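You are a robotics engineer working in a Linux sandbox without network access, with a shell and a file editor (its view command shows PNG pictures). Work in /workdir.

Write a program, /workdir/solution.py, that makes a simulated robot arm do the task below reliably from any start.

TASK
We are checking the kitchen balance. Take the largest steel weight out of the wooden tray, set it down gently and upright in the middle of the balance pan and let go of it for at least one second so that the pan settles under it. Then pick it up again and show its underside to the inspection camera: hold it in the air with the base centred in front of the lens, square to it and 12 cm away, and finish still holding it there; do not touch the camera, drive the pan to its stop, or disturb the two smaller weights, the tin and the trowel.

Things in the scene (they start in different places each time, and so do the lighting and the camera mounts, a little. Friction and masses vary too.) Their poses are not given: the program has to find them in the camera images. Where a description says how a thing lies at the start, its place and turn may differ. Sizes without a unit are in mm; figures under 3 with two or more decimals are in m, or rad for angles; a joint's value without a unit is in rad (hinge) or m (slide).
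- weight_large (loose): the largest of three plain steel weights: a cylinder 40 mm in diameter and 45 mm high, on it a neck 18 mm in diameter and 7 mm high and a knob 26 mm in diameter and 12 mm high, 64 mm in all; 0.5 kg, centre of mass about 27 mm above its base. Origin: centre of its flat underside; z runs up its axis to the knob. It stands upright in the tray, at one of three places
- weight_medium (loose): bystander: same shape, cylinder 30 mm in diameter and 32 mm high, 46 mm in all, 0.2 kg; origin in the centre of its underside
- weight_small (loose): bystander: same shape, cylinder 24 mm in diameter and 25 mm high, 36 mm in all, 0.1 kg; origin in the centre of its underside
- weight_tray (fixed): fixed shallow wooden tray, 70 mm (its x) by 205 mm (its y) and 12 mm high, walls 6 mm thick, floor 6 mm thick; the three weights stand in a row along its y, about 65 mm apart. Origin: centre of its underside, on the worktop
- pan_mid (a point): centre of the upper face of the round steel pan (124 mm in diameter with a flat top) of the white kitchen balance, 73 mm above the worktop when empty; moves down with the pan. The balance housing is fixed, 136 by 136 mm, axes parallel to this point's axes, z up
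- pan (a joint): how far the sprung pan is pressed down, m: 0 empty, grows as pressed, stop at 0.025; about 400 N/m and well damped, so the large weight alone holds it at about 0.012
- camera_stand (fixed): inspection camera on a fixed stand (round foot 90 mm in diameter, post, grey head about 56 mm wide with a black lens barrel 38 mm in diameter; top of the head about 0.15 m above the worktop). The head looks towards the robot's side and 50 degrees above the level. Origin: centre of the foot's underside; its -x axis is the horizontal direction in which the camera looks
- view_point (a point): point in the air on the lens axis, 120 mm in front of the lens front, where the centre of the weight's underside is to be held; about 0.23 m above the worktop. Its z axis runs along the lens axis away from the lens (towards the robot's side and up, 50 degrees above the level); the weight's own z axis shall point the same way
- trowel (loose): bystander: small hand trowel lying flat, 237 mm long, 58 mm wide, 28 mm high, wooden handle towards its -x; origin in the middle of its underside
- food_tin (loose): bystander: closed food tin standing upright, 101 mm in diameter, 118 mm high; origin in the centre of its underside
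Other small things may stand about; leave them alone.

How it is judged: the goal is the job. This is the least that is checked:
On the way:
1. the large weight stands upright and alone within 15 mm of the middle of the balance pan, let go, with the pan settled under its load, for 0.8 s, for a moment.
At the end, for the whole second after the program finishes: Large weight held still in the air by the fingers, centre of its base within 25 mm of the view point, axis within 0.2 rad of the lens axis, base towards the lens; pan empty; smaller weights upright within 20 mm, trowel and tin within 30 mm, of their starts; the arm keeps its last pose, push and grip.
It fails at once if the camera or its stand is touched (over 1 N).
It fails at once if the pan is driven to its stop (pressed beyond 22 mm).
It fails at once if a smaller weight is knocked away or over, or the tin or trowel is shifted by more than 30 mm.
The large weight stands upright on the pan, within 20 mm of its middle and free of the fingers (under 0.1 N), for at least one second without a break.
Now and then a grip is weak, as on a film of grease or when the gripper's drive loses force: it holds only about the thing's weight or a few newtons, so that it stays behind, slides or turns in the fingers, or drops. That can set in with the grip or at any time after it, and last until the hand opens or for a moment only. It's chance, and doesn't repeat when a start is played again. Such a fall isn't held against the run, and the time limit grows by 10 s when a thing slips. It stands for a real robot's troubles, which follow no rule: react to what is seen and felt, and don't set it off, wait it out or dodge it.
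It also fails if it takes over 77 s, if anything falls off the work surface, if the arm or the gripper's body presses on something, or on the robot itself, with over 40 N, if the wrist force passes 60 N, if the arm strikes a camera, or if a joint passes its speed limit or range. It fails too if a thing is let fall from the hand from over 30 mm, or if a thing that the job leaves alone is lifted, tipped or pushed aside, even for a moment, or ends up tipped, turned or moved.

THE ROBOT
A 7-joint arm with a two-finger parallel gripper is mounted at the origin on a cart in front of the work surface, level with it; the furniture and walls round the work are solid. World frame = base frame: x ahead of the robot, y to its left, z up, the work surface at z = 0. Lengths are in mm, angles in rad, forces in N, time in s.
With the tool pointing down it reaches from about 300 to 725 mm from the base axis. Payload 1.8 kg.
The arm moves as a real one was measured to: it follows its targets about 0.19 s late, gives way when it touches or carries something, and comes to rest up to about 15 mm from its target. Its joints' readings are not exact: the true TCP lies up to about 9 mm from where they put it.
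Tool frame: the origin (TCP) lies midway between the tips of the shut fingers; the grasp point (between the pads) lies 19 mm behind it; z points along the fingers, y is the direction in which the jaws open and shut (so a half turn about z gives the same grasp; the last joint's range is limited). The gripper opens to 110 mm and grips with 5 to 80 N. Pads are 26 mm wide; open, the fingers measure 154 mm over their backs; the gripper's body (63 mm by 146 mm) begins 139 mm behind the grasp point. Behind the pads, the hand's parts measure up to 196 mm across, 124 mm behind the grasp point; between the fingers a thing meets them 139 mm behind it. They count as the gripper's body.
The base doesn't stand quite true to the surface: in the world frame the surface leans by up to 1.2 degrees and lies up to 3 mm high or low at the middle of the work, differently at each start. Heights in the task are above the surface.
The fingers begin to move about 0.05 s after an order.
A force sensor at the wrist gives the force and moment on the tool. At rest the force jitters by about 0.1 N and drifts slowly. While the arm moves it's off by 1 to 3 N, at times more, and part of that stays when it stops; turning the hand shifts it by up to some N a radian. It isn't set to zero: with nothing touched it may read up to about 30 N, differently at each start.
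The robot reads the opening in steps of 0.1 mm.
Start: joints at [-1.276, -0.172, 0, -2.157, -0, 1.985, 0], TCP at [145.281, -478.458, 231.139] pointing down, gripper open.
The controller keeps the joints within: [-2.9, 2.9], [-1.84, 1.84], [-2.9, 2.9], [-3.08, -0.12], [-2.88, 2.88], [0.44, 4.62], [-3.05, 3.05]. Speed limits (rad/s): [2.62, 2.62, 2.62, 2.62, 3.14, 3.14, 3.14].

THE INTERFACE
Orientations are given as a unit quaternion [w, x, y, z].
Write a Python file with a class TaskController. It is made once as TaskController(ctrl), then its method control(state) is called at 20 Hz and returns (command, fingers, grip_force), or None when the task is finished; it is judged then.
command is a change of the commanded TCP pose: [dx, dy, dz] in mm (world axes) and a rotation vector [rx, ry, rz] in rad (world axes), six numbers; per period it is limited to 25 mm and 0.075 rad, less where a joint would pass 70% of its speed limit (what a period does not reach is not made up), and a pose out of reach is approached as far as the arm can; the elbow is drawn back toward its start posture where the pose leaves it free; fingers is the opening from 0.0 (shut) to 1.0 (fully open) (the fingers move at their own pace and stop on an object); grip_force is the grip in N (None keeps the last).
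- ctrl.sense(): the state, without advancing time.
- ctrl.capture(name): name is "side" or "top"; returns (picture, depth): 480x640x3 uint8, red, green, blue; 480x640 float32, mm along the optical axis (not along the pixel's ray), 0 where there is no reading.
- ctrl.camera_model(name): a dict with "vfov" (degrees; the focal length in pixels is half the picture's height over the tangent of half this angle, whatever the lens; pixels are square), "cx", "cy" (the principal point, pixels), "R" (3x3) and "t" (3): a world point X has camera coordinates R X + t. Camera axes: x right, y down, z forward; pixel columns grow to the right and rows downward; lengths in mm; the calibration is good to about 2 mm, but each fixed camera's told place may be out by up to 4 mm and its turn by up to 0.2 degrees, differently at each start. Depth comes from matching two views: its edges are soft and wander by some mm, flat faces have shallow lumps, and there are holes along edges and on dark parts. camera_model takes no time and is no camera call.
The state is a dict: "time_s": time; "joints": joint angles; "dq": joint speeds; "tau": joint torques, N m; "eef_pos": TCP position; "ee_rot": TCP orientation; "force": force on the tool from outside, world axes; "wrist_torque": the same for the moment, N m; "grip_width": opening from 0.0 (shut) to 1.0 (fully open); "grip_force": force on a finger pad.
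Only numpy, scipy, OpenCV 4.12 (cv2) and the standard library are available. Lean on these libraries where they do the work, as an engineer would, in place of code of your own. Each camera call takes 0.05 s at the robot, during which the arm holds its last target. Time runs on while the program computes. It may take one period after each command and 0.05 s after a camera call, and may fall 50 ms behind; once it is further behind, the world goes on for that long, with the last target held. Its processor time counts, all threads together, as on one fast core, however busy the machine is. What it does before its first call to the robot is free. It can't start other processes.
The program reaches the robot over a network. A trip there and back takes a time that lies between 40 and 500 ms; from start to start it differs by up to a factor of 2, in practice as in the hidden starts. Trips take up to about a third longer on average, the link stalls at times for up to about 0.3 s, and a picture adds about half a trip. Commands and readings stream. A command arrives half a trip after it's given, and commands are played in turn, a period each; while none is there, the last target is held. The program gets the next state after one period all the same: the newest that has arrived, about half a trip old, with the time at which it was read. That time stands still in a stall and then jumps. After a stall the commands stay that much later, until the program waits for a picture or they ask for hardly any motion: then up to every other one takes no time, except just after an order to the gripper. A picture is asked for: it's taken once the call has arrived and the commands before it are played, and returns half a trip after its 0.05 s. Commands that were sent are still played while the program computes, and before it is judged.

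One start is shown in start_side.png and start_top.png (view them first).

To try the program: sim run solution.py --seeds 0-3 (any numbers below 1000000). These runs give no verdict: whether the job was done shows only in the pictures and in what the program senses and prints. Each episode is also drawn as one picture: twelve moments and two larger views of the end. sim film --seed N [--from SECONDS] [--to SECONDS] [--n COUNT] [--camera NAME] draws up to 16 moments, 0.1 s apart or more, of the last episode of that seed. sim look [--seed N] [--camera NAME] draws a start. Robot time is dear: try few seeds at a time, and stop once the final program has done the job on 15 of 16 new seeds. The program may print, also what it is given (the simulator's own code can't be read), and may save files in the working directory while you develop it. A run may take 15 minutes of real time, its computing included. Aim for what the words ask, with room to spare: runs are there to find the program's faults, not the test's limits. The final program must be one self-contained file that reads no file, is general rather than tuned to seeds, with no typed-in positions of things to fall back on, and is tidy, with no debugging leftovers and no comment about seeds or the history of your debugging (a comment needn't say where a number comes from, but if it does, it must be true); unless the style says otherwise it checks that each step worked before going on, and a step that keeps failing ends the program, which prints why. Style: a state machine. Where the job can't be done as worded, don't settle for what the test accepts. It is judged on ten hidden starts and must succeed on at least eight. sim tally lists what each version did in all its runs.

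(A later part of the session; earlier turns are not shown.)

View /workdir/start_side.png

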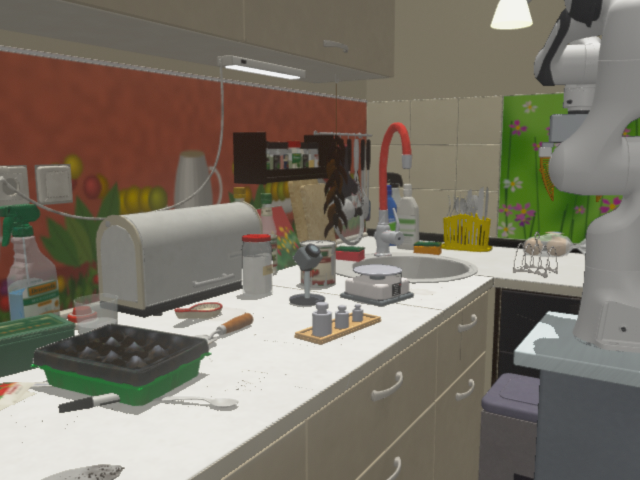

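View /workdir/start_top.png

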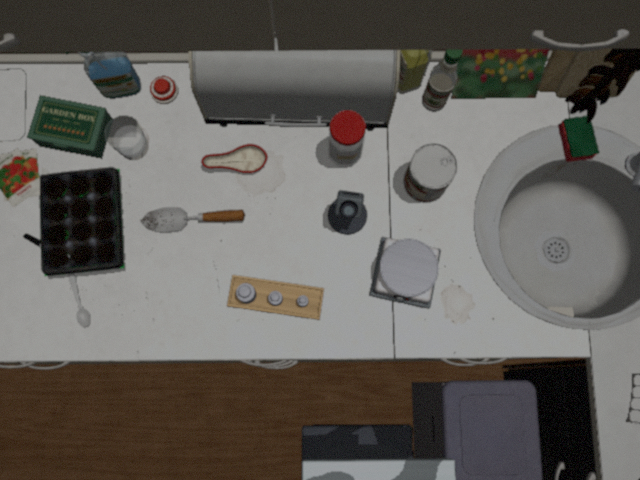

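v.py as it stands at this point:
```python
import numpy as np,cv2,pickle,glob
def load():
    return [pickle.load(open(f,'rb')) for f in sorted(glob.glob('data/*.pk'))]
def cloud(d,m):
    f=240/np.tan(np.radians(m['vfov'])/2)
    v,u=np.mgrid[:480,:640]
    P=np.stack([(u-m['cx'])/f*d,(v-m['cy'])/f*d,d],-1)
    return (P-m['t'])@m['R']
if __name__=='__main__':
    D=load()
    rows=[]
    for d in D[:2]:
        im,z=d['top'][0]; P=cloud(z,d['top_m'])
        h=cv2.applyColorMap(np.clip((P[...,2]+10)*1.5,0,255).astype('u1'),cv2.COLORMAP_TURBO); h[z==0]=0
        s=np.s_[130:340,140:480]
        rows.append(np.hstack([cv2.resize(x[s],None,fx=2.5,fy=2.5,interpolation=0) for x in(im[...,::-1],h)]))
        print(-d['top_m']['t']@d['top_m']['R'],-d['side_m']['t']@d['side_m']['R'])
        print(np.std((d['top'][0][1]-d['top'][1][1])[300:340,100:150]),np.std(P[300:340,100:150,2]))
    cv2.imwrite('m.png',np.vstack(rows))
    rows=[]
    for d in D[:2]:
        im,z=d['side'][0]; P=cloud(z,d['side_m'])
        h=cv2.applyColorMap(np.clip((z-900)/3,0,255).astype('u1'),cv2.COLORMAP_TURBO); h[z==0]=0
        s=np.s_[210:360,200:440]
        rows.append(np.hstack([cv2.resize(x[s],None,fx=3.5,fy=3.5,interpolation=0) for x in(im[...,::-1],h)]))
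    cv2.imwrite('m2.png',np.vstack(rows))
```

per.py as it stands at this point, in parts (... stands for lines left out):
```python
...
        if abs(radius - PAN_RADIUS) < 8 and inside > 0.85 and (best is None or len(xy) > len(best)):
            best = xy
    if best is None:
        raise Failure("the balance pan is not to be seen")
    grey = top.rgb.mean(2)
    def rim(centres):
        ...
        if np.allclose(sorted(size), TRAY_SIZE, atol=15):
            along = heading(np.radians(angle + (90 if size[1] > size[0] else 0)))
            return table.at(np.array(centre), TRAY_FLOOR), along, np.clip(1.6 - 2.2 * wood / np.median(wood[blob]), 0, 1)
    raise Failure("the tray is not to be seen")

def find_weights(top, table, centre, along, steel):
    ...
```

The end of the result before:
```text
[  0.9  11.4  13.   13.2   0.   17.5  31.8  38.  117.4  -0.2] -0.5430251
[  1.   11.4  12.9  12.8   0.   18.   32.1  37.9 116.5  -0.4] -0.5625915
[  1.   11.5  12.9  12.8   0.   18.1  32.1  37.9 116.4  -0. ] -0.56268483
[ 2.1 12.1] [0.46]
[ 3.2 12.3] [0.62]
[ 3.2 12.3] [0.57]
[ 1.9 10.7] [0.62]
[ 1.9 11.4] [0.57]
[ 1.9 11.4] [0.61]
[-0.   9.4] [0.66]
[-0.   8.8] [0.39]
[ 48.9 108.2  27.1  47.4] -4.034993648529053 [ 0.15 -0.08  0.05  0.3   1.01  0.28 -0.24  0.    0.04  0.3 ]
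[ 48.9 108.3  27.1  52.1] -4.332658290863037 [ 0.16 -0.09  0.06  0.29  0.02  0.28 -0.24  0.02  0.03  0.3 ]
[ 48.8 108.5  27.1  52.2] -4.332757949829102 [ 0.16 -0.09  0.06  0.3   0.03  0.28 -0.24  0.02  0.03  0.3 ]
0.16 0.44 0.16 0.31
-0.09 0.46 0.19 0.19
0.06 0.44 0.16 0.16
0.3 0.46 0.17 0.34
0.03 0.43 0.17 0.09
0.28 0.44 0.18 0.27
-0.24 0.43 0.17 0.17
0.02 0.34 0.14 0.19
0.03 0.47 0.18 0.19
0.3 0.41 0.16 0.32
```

```bash
cd /workdir; cat > solution.py <<'E'
"""Weigh the large steel weight on the balance, then show its base to the inspection camera.

Lengths are in mm, angles in rad, forces in N. Everything seen is kept in the top camera's
version of the world frame. The side camera is tied to it at the inspection lens, and the arm
by finding its fingers in the pictures.
"""
from collections import Counter, deque
from dataclasses import dataclass
from enum import Enum, auto

import cv2
import numpy as np
from scipy import ndimage
from scipy.spatial import cKDTree
from scipy.spatial.transform import Rotation

PERIOD = 0.05
UP = np.array([0.0, 0.0, 1.0])
TOOL_Y = np.array([0.0, 1.0, 0.0])

# The things.
WEIGHT_PARTS = ((20.0, 0.0, 45.0), (13.0, 52.0, 64.0))  # body and knob: radius, from, to
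WEIGHT_RADIUS, WEIGHT_HEIGHT, WEIGHT_LOAD = 20.0, 64.0, 4.9
PAN_RADIUS, PAN_HEIGHT, PAN_SINK = 62.0, 73.0, 12.0
TRAY_SIZE, TRAY_FLOOR = (70.0, 205.0), 6.0
LENS_HEIGHT, LENS_ELEVATION, VIEW_DISTANCE = 138.0, np.radians(50.0), 120.0
HEAD_REAR, HEAD_REAR_DROP, HEAD_HALF_WIDTH = 49.0, 30.0, 27.0  # rear top edge, from the lens

# The robot.
LINKS = ((0, 333, 0), (0, 0, -1), (0, 316, 1), (82.5, 0, 1),
         (-82.5, 384, -1), (0, 0, 1), (88, 0, 1))  # modified DH: a, d, twist in quarter turns
TOOL_LENGTH = 348.3
JOINT_RANGE = np.array([[-2.9, 2.9], [-1.84, 1.84], [-2.9, 2.9], [-3.08, -0.12],
                        [-2.88, 2.88], [0.44, 4.62], [-3.05, 3.05]])
FINGER = np.array([[0.0, 11.5, 0.0], [-35.0, 12.2, 18.0], [-75.0, 13.0, 32.0],
                   [-116.5, 13.0, 38.0]])  # sections: tool z, half width, thickness
FULL_OPENING, ARM_DELAY, SAG = 110.0, 0.24, 9.0

# How the job is done.
OPENING, GRIP_FORCE = 66.0, 45.0
HOLDING_WIDTH = (33.0, 43.0)  # opening while the pads are on the weight's body
TIP_HEIGHT = 12.0             # finger tips above the base of the upright weight
STAND_OFF = 75.0              # length of the straight way into and out of a grasp
CARRY_GAP = 20.0              # base above the pan while carrying
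LOOK_RADIUS, TRAVEL_HEIGHT = 325.0, 190.0
FREE_SPEED, CARRY_SPEED, APPROACH_SPEED, TURN_SPEED = 420.0, 260.0, 110.0, 1.3
BUMP_FORCE = 12.0


class Failure(Exception):
    """The job can't go on."""


class Slip(Exception):
    """The weight is no longer held as it was taken."""


class Bump(Exception):
    """The hand met something it shouldn't have."""


# ---------------------------------------------------------------- geometry

def unit(v):
    return v / np.linalg.norm(v)


def heading(angle):
    return np.array([np.cos(angle), np.sin(angle), 0.0])


def azimuth(v):
    return np.arctan2(v[..., 1], v[..., 0])


def wrap(angle):
    return (angle + np.pi) % (2 * np.pi) - np.pi


def swing(a, b):
    """The least rotation that takes direction a to direction b."""
    return Rotation.align_vectors([b], [a])[0]


def pointing_down(yaw):
    return Rotation.from_rotvec(np.multiply.outer(yaw, UP)) * Rotation.from_rotvec([np.pi, 0, 0])


def ring(radius, count):
    angles = np.linspace(0, 2 * np.pi, count, endpoint=False)
    return radius * np.c_[np.cos(angles), np.sin(angles)]


def grid(*ranges):
    return np.stack(np.meshgrid(*ranges), -1).reshape(-1, len(ranges))


def steps(reach, step):
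    return np.arange(-reach, reach + step / 2, step)


def best_point(score, start, reach):
    """Coarse-to-fine search for the 2D point near `start` with the highest score."""
    for step in (reach / 10, reach / 50):
        tries = start + grid(steps(10 * step, step), steps(10 * step, step))
        scores = score(tries)
        start = tries[np.argmax(scores)]
    return start, scores.max()


@dataclass
class Pose:
    pos: np.ndarray
    rot: Rotation

    def moved(self, shift):
        return Pose(self.pos + shift, self.rot)

    def backed_off(self, distance):
        return self.moved(-distance * self.rot.apply(UP))

    def attitude(self):
        """Yaw, counted on from the arm's azimuth so that the last joint never wraps, and tilt."""
        tilt = swing(-UP, self.rot.apply(UP))
        yaw = azimuth((tilt.inv() * self.rot).apply([1.0, 0.0, 0.0]))
        return azimuth(self.pos) + wrap(yaw - azimuth(self.pos)), tilt.as_rotvec()


@dataclass
class Weight:
    """Centre of the base and direction to the knob, in the world or in the tool frame."""
    base: np.ndarray
    axis: np.ndarray

    def point(self, height):
        return self.base + np.multiply.outer(height, self.axis)

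    def in_world(self, tool):
        return Weight(tool.pos + tool.rot.apply(self.base), tool.rot.apply(self.axis))

    def in_tool(self, tool):
        back = tool.rot.inv()
        return Weight(back.apply(self.base - tool.pos), back.apply(self.axis))

    def differs(self, other):
        """How far the base and the axis are from another pose's."""
        return (np.linalg.norm(self.base - other.base),
                np.arccos(np.clip(self.axis @ other.axis, -1, 1)))

    def upright(self):
        return self.axis[2] > 0.9


@dataclass
class Table:
    """The worktop's plane: it leans by `slope` and has z = 0 at `middle`."""
    slope: np.ndarray
    middle: np.ndarray

    @property
    def normal(self):
        return unit(np.r_[-self.slope, 1.0])

    def at(self, xy, height=0.0):
        xy = xy[..., :2]
        z = (xy - self.middle[:2]) @ self.slope + height
        return np.concatenate([xy, z[..., None]], axis=-1)

    def under(self, view, mask, height):
        """x, y where the rays of the masked pixels cross the given height."""
        rays = view.rays[mask]
        gap = (self.at(view.eye, height) - view.eye) @ self.normal
        return (view.eye + rays * (gap / (rays @ self.normal))[:, None])[:, :2]


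# ---------------------------------------------------------------- seeing

class View:
    """A camera's picture and depth. A scene point X shows where the model puts X + shift."""

    def __init__(self, frames, model, shift=(0.0, 0.0, 0.0)):
        self.rgb = np.mean([picture for picture, _ in frames], axis=0, dtype=np.float32)
        self.grey = cv2.cvtColor(self.rgb, cv2.COLOR_RGB2GRAY)
        depths = np.array([depth for _, depth in frames])
        self.depth = depths.sum(0) / np.maximum((depths > 0).sum(0, dtype=np.float32), 1)
        self.valid = self.depth > 0
        self.R = np.asarray(model["R"])
        self.eye = -np.asarray(model["t"]) @ self.R - shift
        self.focal = 0.5 * self.depth.shape[0] / np.tan(np.radians(model["vfov"]) / 2)
        self.centre = np.array([model["cx"], model["cy"]])

    def distance(self, points):
        return (points - self.eye) @ self.R[2]

    def project(self, points):
        c = (points - self.eye) @ self.R.T
        return c[..., :2] / c[..., 2:] * self.focal + self.centre

    def across(self, point):
        """Two unit vectors square to the line of sight to `point`."""
        sight = unit(point - self.eye)
        first = unit(np.cross(self.R[1], sight))
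        return np.array([first, np.cross(sight, first)])

    def brightness(self, points):
        return sample(self.grey, self.project(points))

    def orange(self):
        """0..1: how much each pixel has the fingers' colour."""
        red, green, blue = cv2.split(self.rgb)
        strength = np.clip(((red - blue) / (red + blue + 10) - 0.15) / 0.45, 0, 1)
        return strength * ((green > 0.55 * red) & (green < 0.88 * red))

    def measure_heights(self):
        """Fit the worktop in the depth; sets points and height, returns slope and middle."""
        v, u = np.indices(self.depth.shape)
        self.rays = (np.dstack([u, v]) - self.centre) / self.focal @ self.R[:2] + self.R[2]
        points = self.eye + self.rays * self.depth[..., None]
        x, y, z = points.transpose(2, 0, 1)
        self.in_reach = self.valid & (x > 300) & (np.hypot(x, y) < 850)
        near = points[self.in_reach & (abs(z) < 25)][::3]
        design = np.c_[near[:, :2], np.ones(len(near))]
        keep = np.ones(len(near), bool)
        for band in (12, 8, 5, 4, 3, 3):
            plane = np.linalg.lstsq(design[keep], near[keep, 2], rcond=None)[0]
            keep = abs(near[:, 2] - design @ plane) < band
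        middle = near[keep].mean(0)
        scale = self.eye[2] / (self.eye[2] - middle[2])  # the depth's own scale error
        self.points = self.eye + (points - self.eye) * scale
        self.height = z - plane[0] * x - plane[1] * y - plane[2]
        self.worktop = self.in_reach & (abs(self.height) < 4)
        return plane[:2], middle


def sample(image, pixels):
    return ndimage.map_coordinates(image, [pixels[..., 1], pixels[..., 0]], order=1, mode="nearest")


def blobs(mask, least):
    """The mask's connected parts of at least `least` pixels, pinholes filled."""
    mask = cv2.morphologyEx(mask.astype(np.uint8), cv2.MORPH_CLOSE, np.ones((3, 3), np.uint8))
    count, labels, stats, _ = cv2.connectedComponentsWithStats(mask)
    return [labels == k for k in range(1, count) if stats[k, cv2.CC_STAT_AREA] >= least]


def outline(pixels, count):
    """Evenly spaced points on the convex hull of `pixels`, and the outward normals there."""
    hull = pixels[cv2.convexHull(pixels.astype(np.float32), returnPoints=False)[:, 0]]
    sides = np.roll(hull, -1, axis=0) - hull
    lengths = np.linalg.norm(sides, axis=1) + 1e-9
    starts = np.r_[0, np.cumsum(lengths)]
    along = np.linspace(0, starts[-1], count, endpoint=False)
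    k = np.searchsorted(starts, along, "right") - 1
    tangents = sides[k] / lengths[k, None]
    points = hull[k] + tangents * (along - starts[k])[:, None]
    normals = tangents[:, ::-1] * [1, -1]
    return points, normals * np.sign(np.sum((points - points.mean(0)) * normals))


def find_pan(top, table):
    """Centre of the empty pan: a disc of the right height and size, refined on its rim."""
    def rim(centres):
        inner, edge, outer = (
            top.brightness(table.at(centres[:, None] + ring(PAN_RADIUS + d, 90), PAN_HEIGHT))
            for d in (-3, 0, 3))
        return np.sqrt(abs(inner - edge) + abs(edge - outer)).mean(1)

    for blob in blobs(top.in_reach & (abs(top.height - PAN_HEIGHT) < 9), 1500):
        xy = table.under(top, blob, PAN_HEIGHT)
        radii = np.linalg.norm(xy - xy.mean(0), axis=1)
        if abs(1.5 * radii.mean() - PAN_RADIUS) < 8 and np.mean(radii < PAN_RADIUS) > 0.85:
            return table.at(best_point(rim, xy.mean(0), 5.0)[0], PAN_HEIGHT)
    raise Failure("the balance pan is not to be seen")


def find_tray(top, table):
    """The tray's centre, the direction of its length, and its pixels."""
    red, _, blue = (top.rgb / np.median(top.rgb[top.worktop], axis=0)).transpose(2, 0, 1)
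    wood = (red - blue) / (red + blue + 0.05) > 0.1
    for blob in blobs(top.in_reach & wood & (abs(top.height) < 40), 800):
        centre, size, angle = cv2.minAreaRect(table.under(top, blob, 10.0).astype(np.float32))
        if np.allclose(sorted(size), TRAY_SIZE, atol=18):
            along = heading(np.radians(angle + (90 if size[1] > size[0] else 0)))
            return table.at(np.array(centre), TRAY_FLOOR), along
    raise Failure("the tray is not to be seen")


def glass_contrast(view, centres, axis):
    """How well a bright disc in a black barrel, facing along `axis`, fits at each centre."""
    face = swing(UP, axis).as_matrix().T[:2]
    glass, barrel = (view.brightness(centres[:, None] + spots @ face)
                     for spots in (np.r_[ring(4, 8), ring(8, 16)], ring(15, 32)))
    return glass.mean(1) - glass.std(1) - barrel.mean(1) - barrel.std(1)


def find_lens(top, table):
    """Centre of the lens front and the direction in which the lens looks."""
    white = np.median(top.grey[top.worktop])
    heads = top.in_reach & (abs(top.height - LENS_HEIGHT) < 30) & (top.grey < 0.7 * white)
    fits = [best_point(lambda xy: glass_contrast(top, table.at(xy, LENS_HEIGHT), UP),
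                       table.under(top, blob, LENS_HEIGHT).mean(0), 25.0)
            for blob in blobs(heads, 250)]
    xy, contrast = max(fits, key=lambda fit: fit[1], default=(None, 0.0))
    if contrast < 0.08 * white:
        raise Failure("the inspection camera's lens is not to be seen")
    lens = table.at(xy, LENS_HEIGHT)

    def head_edges(angle):
        back, left = heading(angle), heading(angle + np.pi / 2)
        rear = lens + HEAD_REAR * back - HEAD_REAR_DROP * UP
        ridge = rear + np.outer(np.linspace(5, 24, 8), 1.6 * UP - back)
        points = np.r_[rear + np.outer(np.linspace(-20, 20, 16), left),
                       ridge + HEAD_HALF_WIDTH * left, ridge - HEAD_HALF_WIDTH * left]
        out = 2 * np.repeat([back, left, -left], [16, 8, 8], axis=0)
        return np.mean(top.brightness(points + out) - top.brightness(points - out))

    angle = max(azimuth(lens) + steps(1.3, 0.01), key=head_edges)
    axis = np.sin(LENS_ELEVATION) * UP - np.cos(LENS_ELEVATION) * heading(angle)
    return lens, swing(UP, table.normal).apply(axis)


def side_camera_shift(side, lens, axis):
    """How far from its model's prediction the side camera shows the lens."""
    across = side.across(lens)
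    shift, _ = best_point(lambda s: glass_contrast(side, lens + s @ across, axis),
                          np.zeros(2), 16.0)
    return shift @ across


def find_fingers(view, tool, opening):
    """The shift of `tool`, square to the line of sight, that fits the fingers; None if unseen."""
    corners = np.array([[side * half, opening / 2 + 1 + back * thickness, z]
                        for z, half, thickness in FINGER for side in (-1, 1) for back in (0, 1)])
    edges = [outline(view.project(tool.pos + tool.rot.apply(corners * [1, side, 1])), 80)
             for side in (-1, 1)]
    points, normals = (np.concatenate(part) for part in zip(*edges))
    orange, across = view.orange(), view.across(tool.pos)

    def fit(shifts):
        moved = points + (view.project(tool.pos + shifts @ across) - view.project(tool.pos))[:, None]
        return sum((sample(orange, moved - d * normals) - sample(orange, moved + d * normals)).mean(1)
                   for d in (0.7, 1.5)) / 2

    shift, score = best_point(fit, np.zeros(2), 20.0)
    return shift @ across if score > 0.15 else None


class WeightMatcher:
    """Scores poses of the weight in one view by its edges and, in the air, by its depth too."""

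    def __init__(self, view, middle, in_air):
        self.view = view
        fingers = (view.orange() > 0.5) & in_air
        self.clear = 1 - cv2.dilate(fingers.astype(np.float32), np.ones((3, 3), np.uint8))
        behind = view.depth - view.distance(middle)
        evidence = np.where(behind > 60, -1.0, 1.0 * (behind > -70))
        self.solid = evidence * (view.valid & ~fingers & in_air)

    def score(self, weight, shifts):
        view = self.view
        face = swing(UP, weight.axis).as_matrix().T[:2]
        (foot, shoulder), knob = (
            [view.project(weight.point(h) + ring(radius, 24) @ face) for h in ends]
            for radius, *ends in WEIGHT_PARTS)
        parts = outline(np.r_[foot, shoulder], 56), outline(np.r_[tuple(knob)], 24), outline(shoulder, 20)
        points, normals = (np.concatenate(part) for part in zip(*parts))
        body = parts[0][0][::2]
        inside = np.concatenate([body.mean(0) + k * (body - body.mean(0)) for k in (0.45, 0.85)])
        moves = (view.project(weight.base + shifts) - view.project(weight.base))[:, None]
        step = abs(sample(view.grey, points + moves + 0.8 * normals)
                   - sample(view.grey, points + moves - 0.8 * normals))
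        edges = step / (step + 15) * sample(self.clear, points + moves)
        return edges.mean(1) + 0.4 * sample(self.solid, inside + moves).mean(1)


def fit_weight(matchers, guess, pivot, turns, shifts, doubt=lambda turn, shifts: 0.0):
    """Best of `guess` turned about its middle around `pivot` and shifted, and its score."""
    middle, best = guess.point(WEIGHT_HEIGHT / 2), (-np.inf, guess)
    for turn in turns:
        axis = Rotation.from_rotvec(turn * pivot).apply(guess.axis)
        turned = Weight(middle - WEIGHT_HEIGHT / 2 * axis, axis)
        scores = np.mean([m.score(turned, shifts) for m in matchers], axis=0) - doubt(turn, shifts)
        if scores.max() > best[0]:
            best = scores.max(), Weight(turned.base + shifts[np.argmax(scores)], axis)
    return best[1], best[0]


def refine_resting(top, guess):
    """Refine a standing or lying weight's place on its edges in the top view."""
    matchers = [WeightMatcher(top, guess.base, in_air=False)]
    for reach, step, turn in ((8.0, 1.0, 0.4), (1.0, 0.25, 0.08)):
        turns = [0.0] if guess.upright() else steps(turn, turn / 4)
        shifts = grid(steps(reach, step), steps(reach, step), [0.0])
        guess, score = fit_weight(matchers, guess, UP, turns, shifts)
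    return guess, score


def find_held_weight(views, tool, hold):
    """The weight's pose in the tool frame; `hold` is where it was last."""
    last = hold.in_world(tool)
    matchers = [WeightMatcher(view, last.point(20.0), in_air=True) for view in views]
    pivot = tool.rot.apply(TOOL_Y)
    plane = np.array([-last.axis, np.cross(pivot, last.axis)])

    def doubt_from(guess):
        shifted = guess.point(WEIGHT_HEIGHT / 2) - last.point(WEIGHT_HEIGHT / 2)
        turned = np.cross(last.axis, guess.axis) @ pivot
        return lambda turn, shifts: (0.15 * abs(turned + turn)
                                     + abs((shifted + shifts) @ plane.T) @ [0.001, 0.005])

    found = last
    for turns, slides, sideways in ((steps(0.72, 0.12), np.arange(-10, 50, 2.0), steps(15, 3)),
                                    (steps(0.09, 0.03), steps(2, 0.5), steps(3, 1))):
        found, _ = fit_weight(matchers, found, pivot, turns, grid(slides, sideways) @ plane,
                              doubt_from(found))
    return found.in_tool(tool)


class Scene:
    """What the first pictures show."""

    def __init__(self, top, side):
        (top_slope, middle), (side_slope, _) = top.measure_heights(), side.measure_heights()
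        self.table = table = Table((top_slope + side_slope) / 2, middle)
        self.pan = find_pan(top, table)
        self.tray, self.tray_along = find_tray(top, table)
        lens, self.lens_axis = find_lens(top, table)
        self.view_point = lens + VIEW_DISTANCE * self.lens_axis
        self.side_shift = side_camera_shift(side, lens, self.lens_axis)
        self.first_weight = self._tallest_in_tray(top)
        self.front_edge = np.percentile(top.points[top.worktop][:, 0], 1)

        on_weight = np.linalg.norm((top.points - self.first_weight.base)[..., :2], axis=-1) < 33
        holes = ndimage.distance_transform_edt(~top.valid, return_distances=False, return_indices=True)
        self.ground = np.where(on_weight, TRAY_FLOOR, top.height)[tuple(holes)]
        things = (top.valid & (self.ground > 16) & (self.ground < 500)
                  & (top.points[..., 0] > self.front_edge))
        self.obstacles = cKDTree(top.points[::2, ::2][things[::2, ::2]])

    def in_tray(self, points):
        offset = points - self.tray
        return ((abs(offset @ self.tray_along) < TRAY_SIZE[1] / 2)
                & (abs(offset @ np.cross(UP, self.tray_along)) < TRAY_SIZE[0] / 2))

    def _tallest_in_tray(self, top):
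        tall = blobs(top.valid & self.in_tray(top.points) & (top.height > 40), 100)
        if not tall:
            raise Failure("the large weight is not in the tray")
        blob = max(tall, key=np.sum) & top.valid
        base = self.table.at(top.points[blob].mean(0), TRAY_FLOOR)
        return refine_resting(top, Weight(base, self.table.normal))[0]

    def off_pan_middle(self, point):
        return np.linalg.norm((point - self.pan)[..., :2], axis=-1)

    def pan_sink(self, top):
        radius = self.off_pan_middle(top.points)
        rim = top.valid & (radius > 36) & (radius < 52)
        return np.median((self.ground - top.height)[rim])

    def find_weight(self, top):
        """The large weight wherever it has come to rest, or None: it is what is new in the depth."""
        arm = ndimage.binary_dilation(top.valid & (top.height > 170), iterations=3)
        new = top.in_reach & ~arm & (top.height - self.ground > 18)
        fits = []
        for blob in blobs(ndimage.binary_opening(new, iterations=2), 130):
            blob &= top.valid
            centre = top.points[blob].mean(0)
            floor = np.median(self.ground[blob])
            if self.off_pan_middle(centre) < PAN_RADIUS:
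                floor = PAN_HEIGHT - PAN_SINK
            height = np.percentile(top.height[blob], 95) - floor
            if blob.sum() > 900 or not 30 < height < 80:
                continue
            if height > 52:
                guesses = [Weight(self.table.at(centre, floor), self.table.normal)]
            else:
                centre = self.table.at(centre, max(floor, floor + height - 42) + WEIGHT_RADIUS)
                axes = [heading(angle) for angle in np.arange(8) * np.pi / 4]
                guesses = [Weight(centre - 27 * axis, axis) for axis in axes]
            fits += [refine_resting(top, guess) for guess in guesses]
        return max(fits, key=lambda fit: fit[1])[0] if fits else None


# ---------------------------------------------------------------- planning

def joint_frames(joints):
    frames, frame = [], np.eye(4)
    for (a, d, twist), angle in zip(LINKS, joints):
        c, s, ct, st = np.cos(angle), np.sin(angle), 1 - abs(twist), twist
        frame = frame @ [[c, -s, 0, a], [s * ct, c * ct, -st, -d * st],
                         [s * st, c * st, ct, d * ct], [0, 0, 0, 1]]
        frames.append(frame)
    return np.array(frames)


def solve_joints(pos, rot, joints):
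    """Joints for a pose near the given joints, and the wrist's place; None if out of reach."""
    for _ in range(12):
        frames = joint_frames(joints)
        axes, origins = frames[:, :3, 2], frames[:, :3, 3]
        tcp = origins[-1] + TOOL_LENGTH * axes[-1]
        error = np.r_[(pos - tcp) / 500, cv2.Rodrigues(rot @ frames[-1, :3, :3].T)[0][:, 0]]
        if np.linalg.norm(error) < 0.004:
            return joints, origins[5]
        jacobian = np.c_[np.cross(axes, tcp - origins) / 500, axes].T
        joints = joints + jacobian.T @ np.linalg.solve(jacobian @ jacobian.T + 1e-3 * np.eye(6), error)
    return None


def path(start, goal, detour, progress):
    """Positions and rotations on the way from start to goal, bowed out by `detour`."""
    (yaw0, tilt0), (yaw1, tilt1) = start.attitude(), goal.attitude()
    positions = (start.pos + np.outer(progress, goal.pos - start.pos)
                 + np.outer(np.sin(np.pi * progress), detour))
    tilts = Rotation.from_rotvec(tilt0 + np.outer(progress, tilt1 - tilt0))
    return positions, tilts * pointing_down(yaw0 + progress * (yaw1 - yaw0))


class Planner:
    """Chooses goal poses and detours that keep the hand clear of the things and within reach."""

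    DETOURS = grid([0.0, -40, -80, -130, 60, 140], [0.0], [0.0, 40, 90, 150])
    MARGIN = 25.0

    def __init__(self, scene):
        self.scene = scene

    @staticmethod
    def spheres(hold):
        """Centres in the tool frame and radii of spheres that stand for the hand and its load."""
        opening = OPENING if hold is None else 2 * WEIGHT_RADIUS
        z = np.array([-10.0, -30, -50, -70, -95, -120, -145])
        half = np.interp(-z, -FINGER[:, 0], FINGER[:, 2]) / 2
        finger = np.c_[0 * z, opening / 2 + half, z, np.maximum(half, 8) + 4]
        body = [[0, y, z, 40] for y in (-42, 0, 42) for z in (-190, -240)]
        wrist = [[0, 0, z, 60] for z in (-310, -370, -430)]
        load = [] if hold is None else [[*hold.point(22.0), WEIGHT_RADIUS]]
        spheres = np.array([*finger, *(finger * [1, -1, 1, 1]), *body, *wrist, *load])
        return spheres[:, :3], spheres[:, 3]

    def crowding(self, positions, rotations, hold):
        centres, radii = self.spheres(hold)
        centres = positions[:, None] + centres @ rotations.as_matrix().reshape(-1, 3, 3).transpose(0, 2, 1)
        gaps = self.scene.obstacles.query(centres, distance_upper_bound=90.0)[0]
        gaps = np.minimum(gaps, centres[..., 2] + 10) - radii
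        return 5000 * np.sum(np.maximum(0, 1 - gaps / self.MARGIN) ** 4)

    def reachable(self, positions, rotations, joints):
        for pos, rot in zip(positions, rotations.as_matrix()):
            solved = solve_joints(pos, rot, joints)
            if solved is None:
                return False
            joints, wrist = solved
            if (np.any(joints < JOINT_RANGE[:, 0] + 0.1) or np.any(joints > JOINT_RANGE[:, 1] - 0.1)
                    or np.hypot(*wrist[:2]) < 190 or wrist[2] < 160
                    or self.scene.obstacles.query(wrist)[0] < 130):
                return False
        return True

    def detour(self, start, goal, joints, hold):
        """The best detour on the way to `goal`, or None if the arm can't get there."""
        progress = np.linspace(0, 1, 21)[1:]
        straight, rotations = path(start, goal, np.zeros(3), progress)
        ways = [straight + np.outer(np.sin(np.pi * progress), d) for d in self.DETOURS]

        def cost(k):
            cramped = np.maximum(0, 380 - np.hypot(*ways[k][:, :2].T)).sum()
            overboard = np.maximum(0, self.scene.front_edge + 70 - ways[k][:, 0]).sum()
            return (self.crowding(ways[k], rotations, hold) + np.linalg.norm(self.DETOURS[k])
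                    + cramped + (0 if hold is None else 3 * overboard))

        for k in sorted(range(len(ways)), key=cost)[:2]:
            if self.reachable(ways[k][1::2], rotations[1::2], joints):
                return self.DETOURS[k]
        return None

    def choose(self, start, options, joints, hold):
        """The best reachable of the (pose, dislike) options."""
        start_yaw = start.attitude()[0] - azimuth(start.pos)

        def cost(option):
            goal, dislike = option
            wrist_turn = abs(goal.attitude()[0] - azimuth(goal.pos) - start_yaw)
            return dislike + 20 * wrist_turn + self.crowding(goal.pos[None], goal.rot, hold)

        for goal, _ in sorted(options, key=cost):
            if self.detour(start, goal, joints, hold) is not None:
                return goal
        raise Failure("the arm can't reach the pose that is needed")


def spins(axis):
    return Rotation.from_rotvec(np.outer(np.arange(24) * np.pi / 12, axis))


def grasp_options(weight, jaws):
    """Grasps of the body: from above with the jaws near `jaws`, or aslant if the weight lies."""
    if weight.upright():
        first = swing(UP, weight.axis) * pointing_down(azimuth(jaws) + np.pi / 2)
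        rotations = spins(weight.axis) * first
        return [(Pose(weight.point(TIP_HEIGHT), rot), 600 * (1 - (rot.apply(TOOL_Y) @ jaws) ** 2))
                for rot in rotations]
    options = []
    for slant in (0.75, 0.6, 0.45, 0.3):
        lean = Rotation.from_rotvec(slant * np.cross(UP, weight.axis))
        for flip in (0.0, np.pi):
            rot = lean * pointing_down(azimuth(weight.axis) + flip)
            options.append((Pose(weight.point(25.0) + 9 * rot.apply(UP), rot), 1500 * (0.75 - slant)))
    return options


def holding_options(hold, target, jaws):
    """Tool poses that put the held weight at `target`, with the jaws best along `jaws`."""
    flat = unit(jaws - (jaws @ target.axis) * target.axis)
    first = Rotation.align_vectors([target.axis, flat], [hold.axis, TOOL_Y], [np.inf, 1])[0]
    return [(Pose(target.base - rot.apply(hold.base), rot), 300 * (1 - (rot.apply(TOOL_Y) @ flat) ** 2))
            for rot in spins(target.axis) * first]


# ---------------------------------------------------------------- moving

class Arm:
    """Streams the arm along a reference and trims away what its friction and sag leave.

    The motions are generators that yield one command per period.
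    """

    def __init__(self, state):
        self.offset = np.zeros(3)  # from the joints' idea of the TCP to the cameras'
        self.state, self.fresh = state, True
        self.recent = deque([state], maxlen=6)
        self.reference = self.sent = self.read()
        self.trim, self.turn_trim = np.zeros(3), np.zeros(3)
        self.history = deque([self.reference] * 60, maxlen=60)
        self.delay = 0.6           # from a command to seeing its result, s
        self.opening = FULL_OPENING
        self.holding = False

    def update(self, state):
        self.fresh = state["time_s"] > self.state["time_s"]
        self.state = state
        if self.fresh:
            self.recent.append(state)

    def read(self):
        return Pose(np.array(self.state["eef_pos"]),
                    Rotation.from_quat(np.roll(self.state["ee_rot"], -1)))

    @property
    def pose(self):
        return self.read().moved(self.offset)

    @property
    def target(self):
        return self.reference.moved(self.offset)

    @property
    def width(self):
        return self.state["grip_width"] * FULL_OPENING

    def force(self, count=3):
        return np.mean([s["force"] for s in list(self.recent)[-count:]], axis=0)

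    def velocity(self):
        old, new = self.recent[max(0, len(self.recent) - 4)], self.recent[-1]
        return (new["eef_pos"] - old["eef_pos"]) / max(new["time_s"] - old["time_s"], PERIOD)

    def start_from_here(self, drop=0.0):
        """Take the present place, less `drop`, as the reference, without moving."""
        pos = self.read().pos - drop * UP
        self.trim = self.sent.pos - pos
        self.reference = Pose(pos, self.reference.rot)
        self.history.extend([self.reference] * self.history.maxlen)

    def _servo(self, axes):
        lag = min(round(self.delay / PERIOD), self.history.maxlen - 5)
        before, due, after = (self.history[k - lag] for k in (-4, -1, 2))
        planned, now = (after.pos - before.pos) / (6 * PERIOD), self.read()
        if np.linalg.norm(planned) > 130 or (after.rot * before.rot.inv()).magnitude() > 0.03:
            return
        error = due.pos - now.pos
        for velocity in (planned, self.velocity()):
            if np.linalg.norm(velocity) > 15:
                error -= (error @ unit(velocity)) * unit(velocity)
        gain = 0.6 * PERIOD / self.delay
        self.trim = np.clip(self.trim + gain * np.clip(error, -7, 7) * axes, -35, 35)
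        turn = (due.rot * now.rot.inv()).as_rotvec()
        self.turn_trim += 0.5 * gain * np.clip(turn - np.clip(turn, -0.015, 0.015), -0.1, 0.1)

    def step(self, servo=None):
        """One period at the present reference; `servo` marks the axes to trim."""
        if servo is not None and self.fresh:
            self._servo(np.array(servo))
        self.history.append(self.reference)
        last = self.sent
        self.sent = Pose(self.reference.pos + self.trim,
                         Rotation.from_rotvec(self.turn_trim) * self.reference.rot)
        yield np.r_[self.sent.pos - last.pos, (self.sent.rot * last.rot.inv()).as_rotvec()]
        if self.holding and self.width < HOLDING_WIDTH[0]:
            raise Slip(f"the fingers have closed to {self.width:.0f} mm")

    def wait(self, seconds):
        for _ in range(round(seconds / PERIOD)):
            yield from self.step()

    def move(self, goal, speed, detour=(0.0, 0.0, 0.0), guard=BUMP_FORCE):
        start, goal = self.reference, goal.moved(-self.offset)
        positions, rotations = path(start, goal, detour, np.linspace(0, 1, 21))
        pace = max(np.linalg.norm(np.diff(positions, axis=0), axis=1).max() / speed,
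                   (rotations[1:] * rotations[:-1].inv()).magnitude().max() / TURN_SPEED,
                   abs(np.diff(azimuth(positions))).max() / TURN_SPEED)
        # The pace is even but for a ramp at each end.
        ramp = np.hanning(11)
        rate = np.convolve(np.ones(int(np.ceil(20 * pace / PERIOD)) + 1), ramp)
        tare = self.force()
        for pos, rot in zip(*path(start, goal, detour, np.cumsum(rate) / rate.sum())):
            self.reference = Pose(pos, rot)
            yield from self.step(servo=(1, 1, 1))
            turned = (rot * start.rot.inv()).magnitude()
            if np.linalg.norm(self.force() - tare) > guard + 5 * turned:
                raise Bump("the wrist felt a push")

    def settle(self, tolerance=None, patience=2.0):
        """Wait for the arm to come to rest, within `tolerance` of the reference if one is given."""
        servo = None if tolerance is None else (1, 1, 1)
        tare = self.force()
        for k in range(round((self.delay + patience) / PERIOD)):
            yield from self.step(servo)
            if servo and np.linalg.norm(self.force() - tare) > BUMP_FORCE:
                raise Bump("the wrist felt a push")
            error = np.linalg.norm(self.reference.pos - self.read().pos)
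            if (k * PERIOD >= self.delay - 0.1 and self.fresh and np.linalg.norm(self.velocity()) < 7
                    and (tolerance is None or error < tolerance)):
                return

    def set_fingers(self, opening):
        """Move the fingers gently and wait until they have stopped."""
        for self.opening in np.linspace(self.width, opening, 7)[1:]:
            yield from self.step()
        yield from self.wait(self.delay - 0.1)
        for _ in range(30):
            widths = [s["grip_width"] * FULL_OPENING for s in list(self.recent)[-3:]]
            arrived = abs(self.width - opening) < 3 or self.state["grip_force"] > 5
            if np.ptp(widths) < 0.5 and arrived:
                return
            yield from self.step()


# ---------------------------------------------------------------- the job

class State(Enum):
    SURVEY = auto()     # find the things
    CALIBRATE = auto()  # find the fingers, above the tray
    GRASP = auto()      # take hold of the weight's body
    LIFT = auto()       # raise it and see that it came along
    CARRY = auto()      # bring it over the middle of the pan
    SET_DOWN = auto()   # lower it until the pan bears it
    RELEASE = auto()    # let go and draw the hand away
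    LOCATE = auto()     # look where the weight is and whether it has been weighed
    SHOW = auto()       # bring its base to the view point
    INSPECT = auto()    # see that it is there and stays there
    RECOVER = auto()    # after a slip or a bump
    DONE = auto()


class TaskController:
    MOST_VISITS = 6  # of any one state

    def __init__(self, ctrl):
        self.ctrl = ctrl
        self.arm = self.scene = self.planner = None
        self.weight = None    # its pose in the world, while it rests
        self.hold = None      # its pose in the tool frame, while it is held
        self.placed = False   # it was set down on the pan, which is still to be checked
        self.weighed = False
        self.machine = self.run()

    def control(self, state):
        if self.arm is None:
            self.arm = Arm(state)
        self.arm.update(state)
        command = next(self.machine, None)
        if command is None:
            return None
        return command, self.arm.opening / FULL_OPENING, GRIP_FORCE

    def run(self):
        """The state machine. Each state is a generator of commands that returns the next state."""
        handlers = {
            State.SURVEY: self.survey, State.CALIBRATE: self.calibrate, State.GRASP: self.grasp,
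            State.LIFT: self.lift, State.CARRY: self.carry, State.SET_DOWN: self.set_down,
            State.RELEASE: self.release, State.LOCATE: self.locate, State.SHOW: self.show,
            State.INSPECT: self.inspect, State.RECOVER: self.recover}
        state, visits = State.SURVEY, Counter()
        while state is not State.DONE:
            visits[state] += 1
            try:
                if visits[state] > self.MOST_VISITS:
                    raise Failure("the step keeps failing")
                state = yield from handlers[state]()
            except (Slip, Bump) as trouble:
                self.say(f"{state.name}: {trouble}")
                state = State.RECOVER
            except Failure as failure:
                self.say(f"giving up in {state.name}: {failure}")
                return

    def say(self, text):
        print(f"{self.arm.state['time_s']:5.1f} s  {text}")

    # ---- shared steps

    def look(self, name, count=1):
        frames = [self.ctrl.capture(name) for _ in range(count)]
        self.arm.update(self.ctrl.sense())
        shift = self.scene.side_shift if self.scene and name == "side" else np.zeros(3)
        return View(frames, self.ctrl.camera_model(name), shift)

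    def find_hand(self, views):
        """Correct the arm's offset by where the fingers show; True if every view has them."""
        tool = self.arm.pose
        shifts = [(view, find_fingers(view, tool, self.arm.width)) for view in views]
        seen = [(view.across(tool.pos), shift) for view, shift in shifts if shift is not None]
        design = np.vstack([across for across, _ in seen] + [0.1 * np.eye(3)])
        wanted = np.concatenate([across @ shift for across, shift in seen] + [np.zeros(3)])
        self.arm.offset = self.arm.offset + np.linalg.lstsq(design, wanted, rcond=None)[0]
        return len(seen) == len(views)

    def check_hold(self, *cameras):
        """Measure the weight in the fingers; True if it sits as it did before."""
        views = [self.look(name) for name in cameras]
        self.find_hand(views)
        last, self.hold = self.hold, find_held_weight(views, self.arm.pose, self.hold)
        slide, turn = self.hold.differs(last)
        if slide > 7 or turn > 0.15:
            self.say(f"the weight has moved in the fingers by {slide:.0f} mm and {turn:.2f} rad")
            return False
        return True

    def choose(self, options):
        return self.planner.choose(self.arm.target, options, self.arm.state["joints"], self.hold)

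    def travel(self, goal):
        detour = self.planner.detour(self.arm.target, goal, self.arm.state["joints"], self.hold)
        if detour is None:
            raise Failure("there is no way to the next pose")
        yield from self.arm.move(goal, FREE_SPEED if self.hold is None else CARRY_SPEED, detour)

    def shift_weight_to(self, target):
        """Make the small move that takes the held weight to `target`."""
        tool = self.arm.target
        rot = swing(self.hold.in_world(tool).axis, target.axis) * tool.rot
        yield from self.arm.move(Pose(target.base - rot.apply(self.hold.base), rot), APPROACH_SPEED)

    def choose_grasp(self):
        in_tray = self.scene.in_tray(self.weight.base)
        jaws = np.cross(UP, self.scene.tray_along) if in_tray else self.lens_heading()
        return self.choose(grasp_options(self.weight, jaws))

    def lens_heading(self):
        return heading(azimuth(self.scene.lens_axis))

    # ---- states

    def survey(self):
        began = self.arm.state["time_s"]
        top, side = self.look("top", 2), self.look("side")
        trip = ((self.arm.state["time_s"] - began) / 3 - PERIOD) / 1.5  # a picture takes 1.5 trips
        self.arm.delay = ARM_DELAY + 1.3 * np.clip(trip, 0.04, 0.5)
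        self.scene = Scene(top, side)
        self.planner = Planner(self.scene)
        self.weight = self.scene.first_weight
        self.arm.opening = OPENING
        yield from self.arm.step()
        return State.CALIBRATE

    def calibrate(self):
        """With the tool leaning forward both cameras see the fingers."""
        grasp = self.choose_grasp()
        outward = heading(azimuth(grasp.pos))
        lean = Rotation.from_rotvec(0.45 * np.cross(outward, UP))
        yield from self.travel(Pose(self.scene.table.at(grasp.pos, TRAVEL_HEIGHT), lean * grasp.rot))
        yield from self.arm.settle()
        if not self.find_hand([self.look("top"), self.look("side")]):
            self.say("the fingers don't show in both cameras")
            return State.CALIBRATE
        return State.GRASP

    def grasp(self):
        grasp = self.choose_grasp()
        yield from self.travel(grasp.backed_off(STAND_OFF))
        yield from self.arm.settle(5.0)
        yield from self.arm.move(grasp, APPROACH_SPEED, guard=7.0)
        yield from self.arm.settle(2.0)
        yield from self.arm.set_fingers(0.0)
        if not HOLDING_WIDTH[0] < self.arm.width < HOLDING_WIDTH[1]:
            self.say(f"the grasp missed: the fingers stopped at {self.arm.width:.0f} mm")
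            return State.RELEASE
        seen = self.weight.in_tool(self.arm.pose)
        self.hold = Weight(seen.base * [1, 0, 1], unit(seen.axis * [1, 0, 1]))  # the jaws centre it
        self.arm.holding = True
        return State.LIFT

    def lift(self):
        height = self.scene.pan[2] + CARRY_GAP - self.weight.base[2]
        goal = self.arm.pose.moved(max(height, PAN_SINK + CARRY_GAP) * UP)
        self.arm.start_from_here(SAG)
        yield from self.arm.move(goal, APPROACH_SPEED, guard=BUMP_FORCE + WEIGHT_LOAD)
        yield from self.arm.settle()
        self.check_hold("side")
        return State.SHOW if self.weighed else State.CARRY

    def carry(self):
        target = Weight(self.scene.pan + CARRY_GAP * UP, self.scene.table.normal)
        yield from self.travel(self.choose(holding_options(self.hold, target, self.lens_heading())))
        yield from self.arm.settle(3.0)
        self.check_hold("side")
        miss, tilt = self.hold.in_world(self.arm.target).differs(target)
        if miss > 5 or tilt > 0.1:
            yield from self.shift_weight_to(target)
            yield from self.arm.settle(3.0)
        return State.SET_DOWN

    def set_down(self):
        """Lower in strokes until the wrist is relieved of most of the weight."""
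        arm = self.arm
        tare, speed = arm.force(5)[2], min(25.0, 10.0 / arm.delay)
        stroke, enough = CARRY_GAP + PAN_SINK + SAG, 0.45 * WEIGHT_LOAD
        for _ in range(5):
            while stroke > 0 and arm.force(2)[2] - tare < enough:
                if arm.fresh:
                    arm.reference = arm.reference.moved(-speed * PERIOD * UP)
                    stroke -= speed * PERIOD
                yield from arm.step(servo=(1, 1, 0))
            yield from arm.settle()
            borne = arm.force(4)[2] - tare
            sunk = self.scene.pan[2] - self.hold.in_world(arm.pose).base[2]
            if (borne > 0.7 * WEIGHT_LOAD and sunk > -CARRY_GAP / 2) or sunk > PAN_SINK + 1:
                self.placed = True
                return State.RELEASE
            stroke, enough = np.clip(3.5 * (WEIGHT_LOAD - borne), 2.0, 10.0), WEIGHT_LOAD
        raise Failure("the pan doesn't take the weight")

    def release(self):
        self.arm.holding, self.hold = False, None
        yield from self.arm.set_fingers(OPENING)
        if self.arm.width < OPENING - 10:
            self.say("the fingers don't open")
            return State.RELEASE
        self.arm.start_from_here()
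        yield from self.arm.move(self.arm.target.backed_off(STAND_OFF), 2 * APPROACH_SPEED,
                                 guard=3 * BUMP_FORCE)
        return State.LOCATE

    def locate(self):
        here = self.arm.target
        wrist_yaw = np.clip(here.attitude()[0] - azimuth(here.pos), -2.4, 2.4)
        for angle in (azimuth(here.pos), -1.0):  # straight back, then off to the side
            pos = LOOK_RADIUS * heading(angle) + TRAVEL_HEIGHT * UP
            yield from self.travel(Pose(pos, pointing_down(angle + wrist_yaw)))
            yield from self.arm.wait(ARM_DELAY)
            top = self.look("top")
            top.measure_heights()
            self.weight = self.scene.find_weight(top)
            if self.weight is not None:
                break
        else:
            raise Failure("the large weight is not to be seen")
        if self.placed:
            off, sink = self.scene.off_pan_middle(self.weight.base), self.scene.pan_sink(top)
            good = self.weight.upright() and off < 11 and abs(sink - PAN_SINK) < 5
            self.placed, self.weighed = False, self.weighed or good
            self.say(f"{'weighed' if good else 'not well placed'}: {off:.1f} mm from the middle, "
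                     f"pan down by {sink:.1f} mm")
        return State.GRASP

    def show(self):
        target = Weight(self.scene.view_point, self.scene.lens_axis)
        yield from self.travel(self.choose(holding_options(self.hold, target, UP)))
        yield from self.arm.settle(3.0)
        return State.INSPECT

    def inspect(self):
        target = Weight(self.scene.view_point, self.scene.lens_axis)
        steady = self.check_hold("top", "side")
        miss, tilt = self.hold.in_world(self.arm.pose).differs(target)
        yield from self.arm.step()
        if miss > 6 or tilt > 0.08:
            yield from self.shift_weight_to(target)
            yield from self.arm.settle(3.0)
            return State.INSPECT
        if not steady:
            return State.INSPECT
        self.say(f"showing the base: {miss:.1f} mm from the view point, {tilt:.2f} rad off the axis")
        return State.DONE

    def recover(self):
        self.arm.holding = False
        yield from self.arm.settle()
        return State.RELEASE
E
cat > t5.py <<'E'
from solution import *
import solution as S
from v import load
import time,pickle
O=[]
def crop(vw,X,r,pts=None,n=300):
    u,v=vw.project(X);s=n/(2*r)
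    M=np.array([[s,0,n/2-s*u],[0,s,n/2-s*v]])
    im=cv2.warpAffine(vw.rgb[...,::-1].astype('u1'),M,(n,n),flags=cv2.INTER_CUBIC)
    for p in vw.project(pts): cv2.circle(im,tuple((M@np.r_[p,1]).round().astype(int)),1,(0,0,255),-1)
    return im
def wpts(w):
    face=swing(UP,w.axis).as_matrix().T[:2]
    return np.concatenate([w.point(h)+ring(r,20)@face for r,*e in WEIGHT_PARTS for h in e])
if __name__=='__main__':
  for d in load():
    t=time.time()
    top=View(d['top'][:2],d['top_m']);side=View(d['side'][:1],d['side_m'])
    sc=Scene(top,side);t1=time.time()-t
    side=View(d['side'][:1],d['side_m'],sc.side_shift)
    st=d['state'];pl=Planner(sc);start=Arm(st).read();t=time.time()
    g=pl.choose(start,grasp_options(sc.first_weight,np.cross(UP,sc.tray_along)),st['joints'],None)
    print(round(t1,2),round(time.time()-t,2),sc.side_shift.round(1),sc.first_weight.base.round(1),sc.view_point.round(),sc.lens_axis.round(2),round(sc.front_edge),np.round(g.attitude()[0],2),azimuth(sc.tray_along).round(2),pl.crowding(g.pos[None],g.rot,None).round())
    w=sc.first_weight;L=sc.view_point-120*sc.lens_axis
    face=swing(UP,sc.lens_axis).as_matrix().T[:2]
    lp=np.r_[L+ring(19,24)@face,L+np.outer(np.linspace(-60,0,13),sc.lens_axis)]
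    ws,_=fit_weight([WeightMatcher(side,w.base,False)],w,UP,[0],grid(steps(6,.25),steps(6,.25))@side.across(w.base));print('   side-top',(ws.base-w.base).round(1))
    O.append(np.hstack([crop(top,w.point(30),20,wpts(w)),crop(side,w.point(30),25,wpts(w)),crop(top,L,30,lp),crop(side,L,25,lp),crop(side,sc.pan,50,sc.table.at(sc.pan[:2]+ring(62,40),73))]))
  cv2.imwrite('m.png',np.vstack(O[:5]));cv2.imwrite('m2.png',np.vstack(O[5:]))
E
python3 t5.py
```

View /workdir/m2.png

```text
0.19 0.01 [-1.4 -0.8 -0.6] [537.   62.2   6. ] [602. 208. 229.] [-0.62 -0.1   0.77] 336 -0.97 1.12 98.0
   side-top [3.8 1.  3.1]
0.14 0.02 [-2.1  0.  -7.3] [541.4 285.1   8.1] [591. 137. 230.] [-0.64  0.05  0.77] 350 0.97 1.75 1388.0
   side-top [-4.4 -1.7 -3.2]
0.13 0.02 [ 1.4  1.3 -1.9] [564.3  57.8   6.3] [581. 102. 231.] [-0.66 -0.05  0.75] 341 1.18 1.18 0.0
   side-top [-1.2 -0.  -2.2]
0.13 0.01 [ 1.8  3.1 -8.4] [551.  406.3  10.6] [530. 190. 231.] [-0.62 -0.2   0.76] 337 1.26 1.26 0.0
   side-top [-1.5 -2.4  2.7]
0.12 0.02 [ 3.6  3.  -3.3] [566.3 285.9   5.3] [614.  63. 229.] [-0.63 -0.01  0.77] 346 1.04 1.04 0.0
   side-top [ 0.7 -0.1  1.4]
0.12 0.01 [ 1.3  1.7 -3.4] [ 470.4 -148.5    1.2] [604. 164. 231.] [-0.62 -0.19  0.76] 337 -1.43 1.19 5.0
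   side-top [-5.6 -2.1 -0.2]
0.12 0.02 [-0.9 -0.9  1.9] [589.5 379.7   5.2] [564. 124. 230.] [-0.62  0.15  0.77] 344 0.92 1.18 6.0
   side-top [1.1 0.7 0.3]
0.13 0.01 [-0.9 -1.   1.9] [487.2 208.5   6.7] [532. 116. 230.] [-0.63 -0.02  0.77] 334 0.54 1.06 331.0
   side-top [5.5 2.6 1.3]
0.12 0.02 [ 0.1  0.4 -1.6] [503.7 141.3   6.1] [555. 122. 230.] [-0.65 -0.02  0.76] 337 1.1 1.89 93.0
   side-top [4.2 0.9 4.5]
0.12 0.01 [ -1.    1.5 -10.7] [ 467.6 -107.2    8.2] [577. 196. 229.] [-0.61 -0.17  0.77] 335 -1.5 1.65 0.0
   side-top [-4.4 -1.1 -2.6]
```

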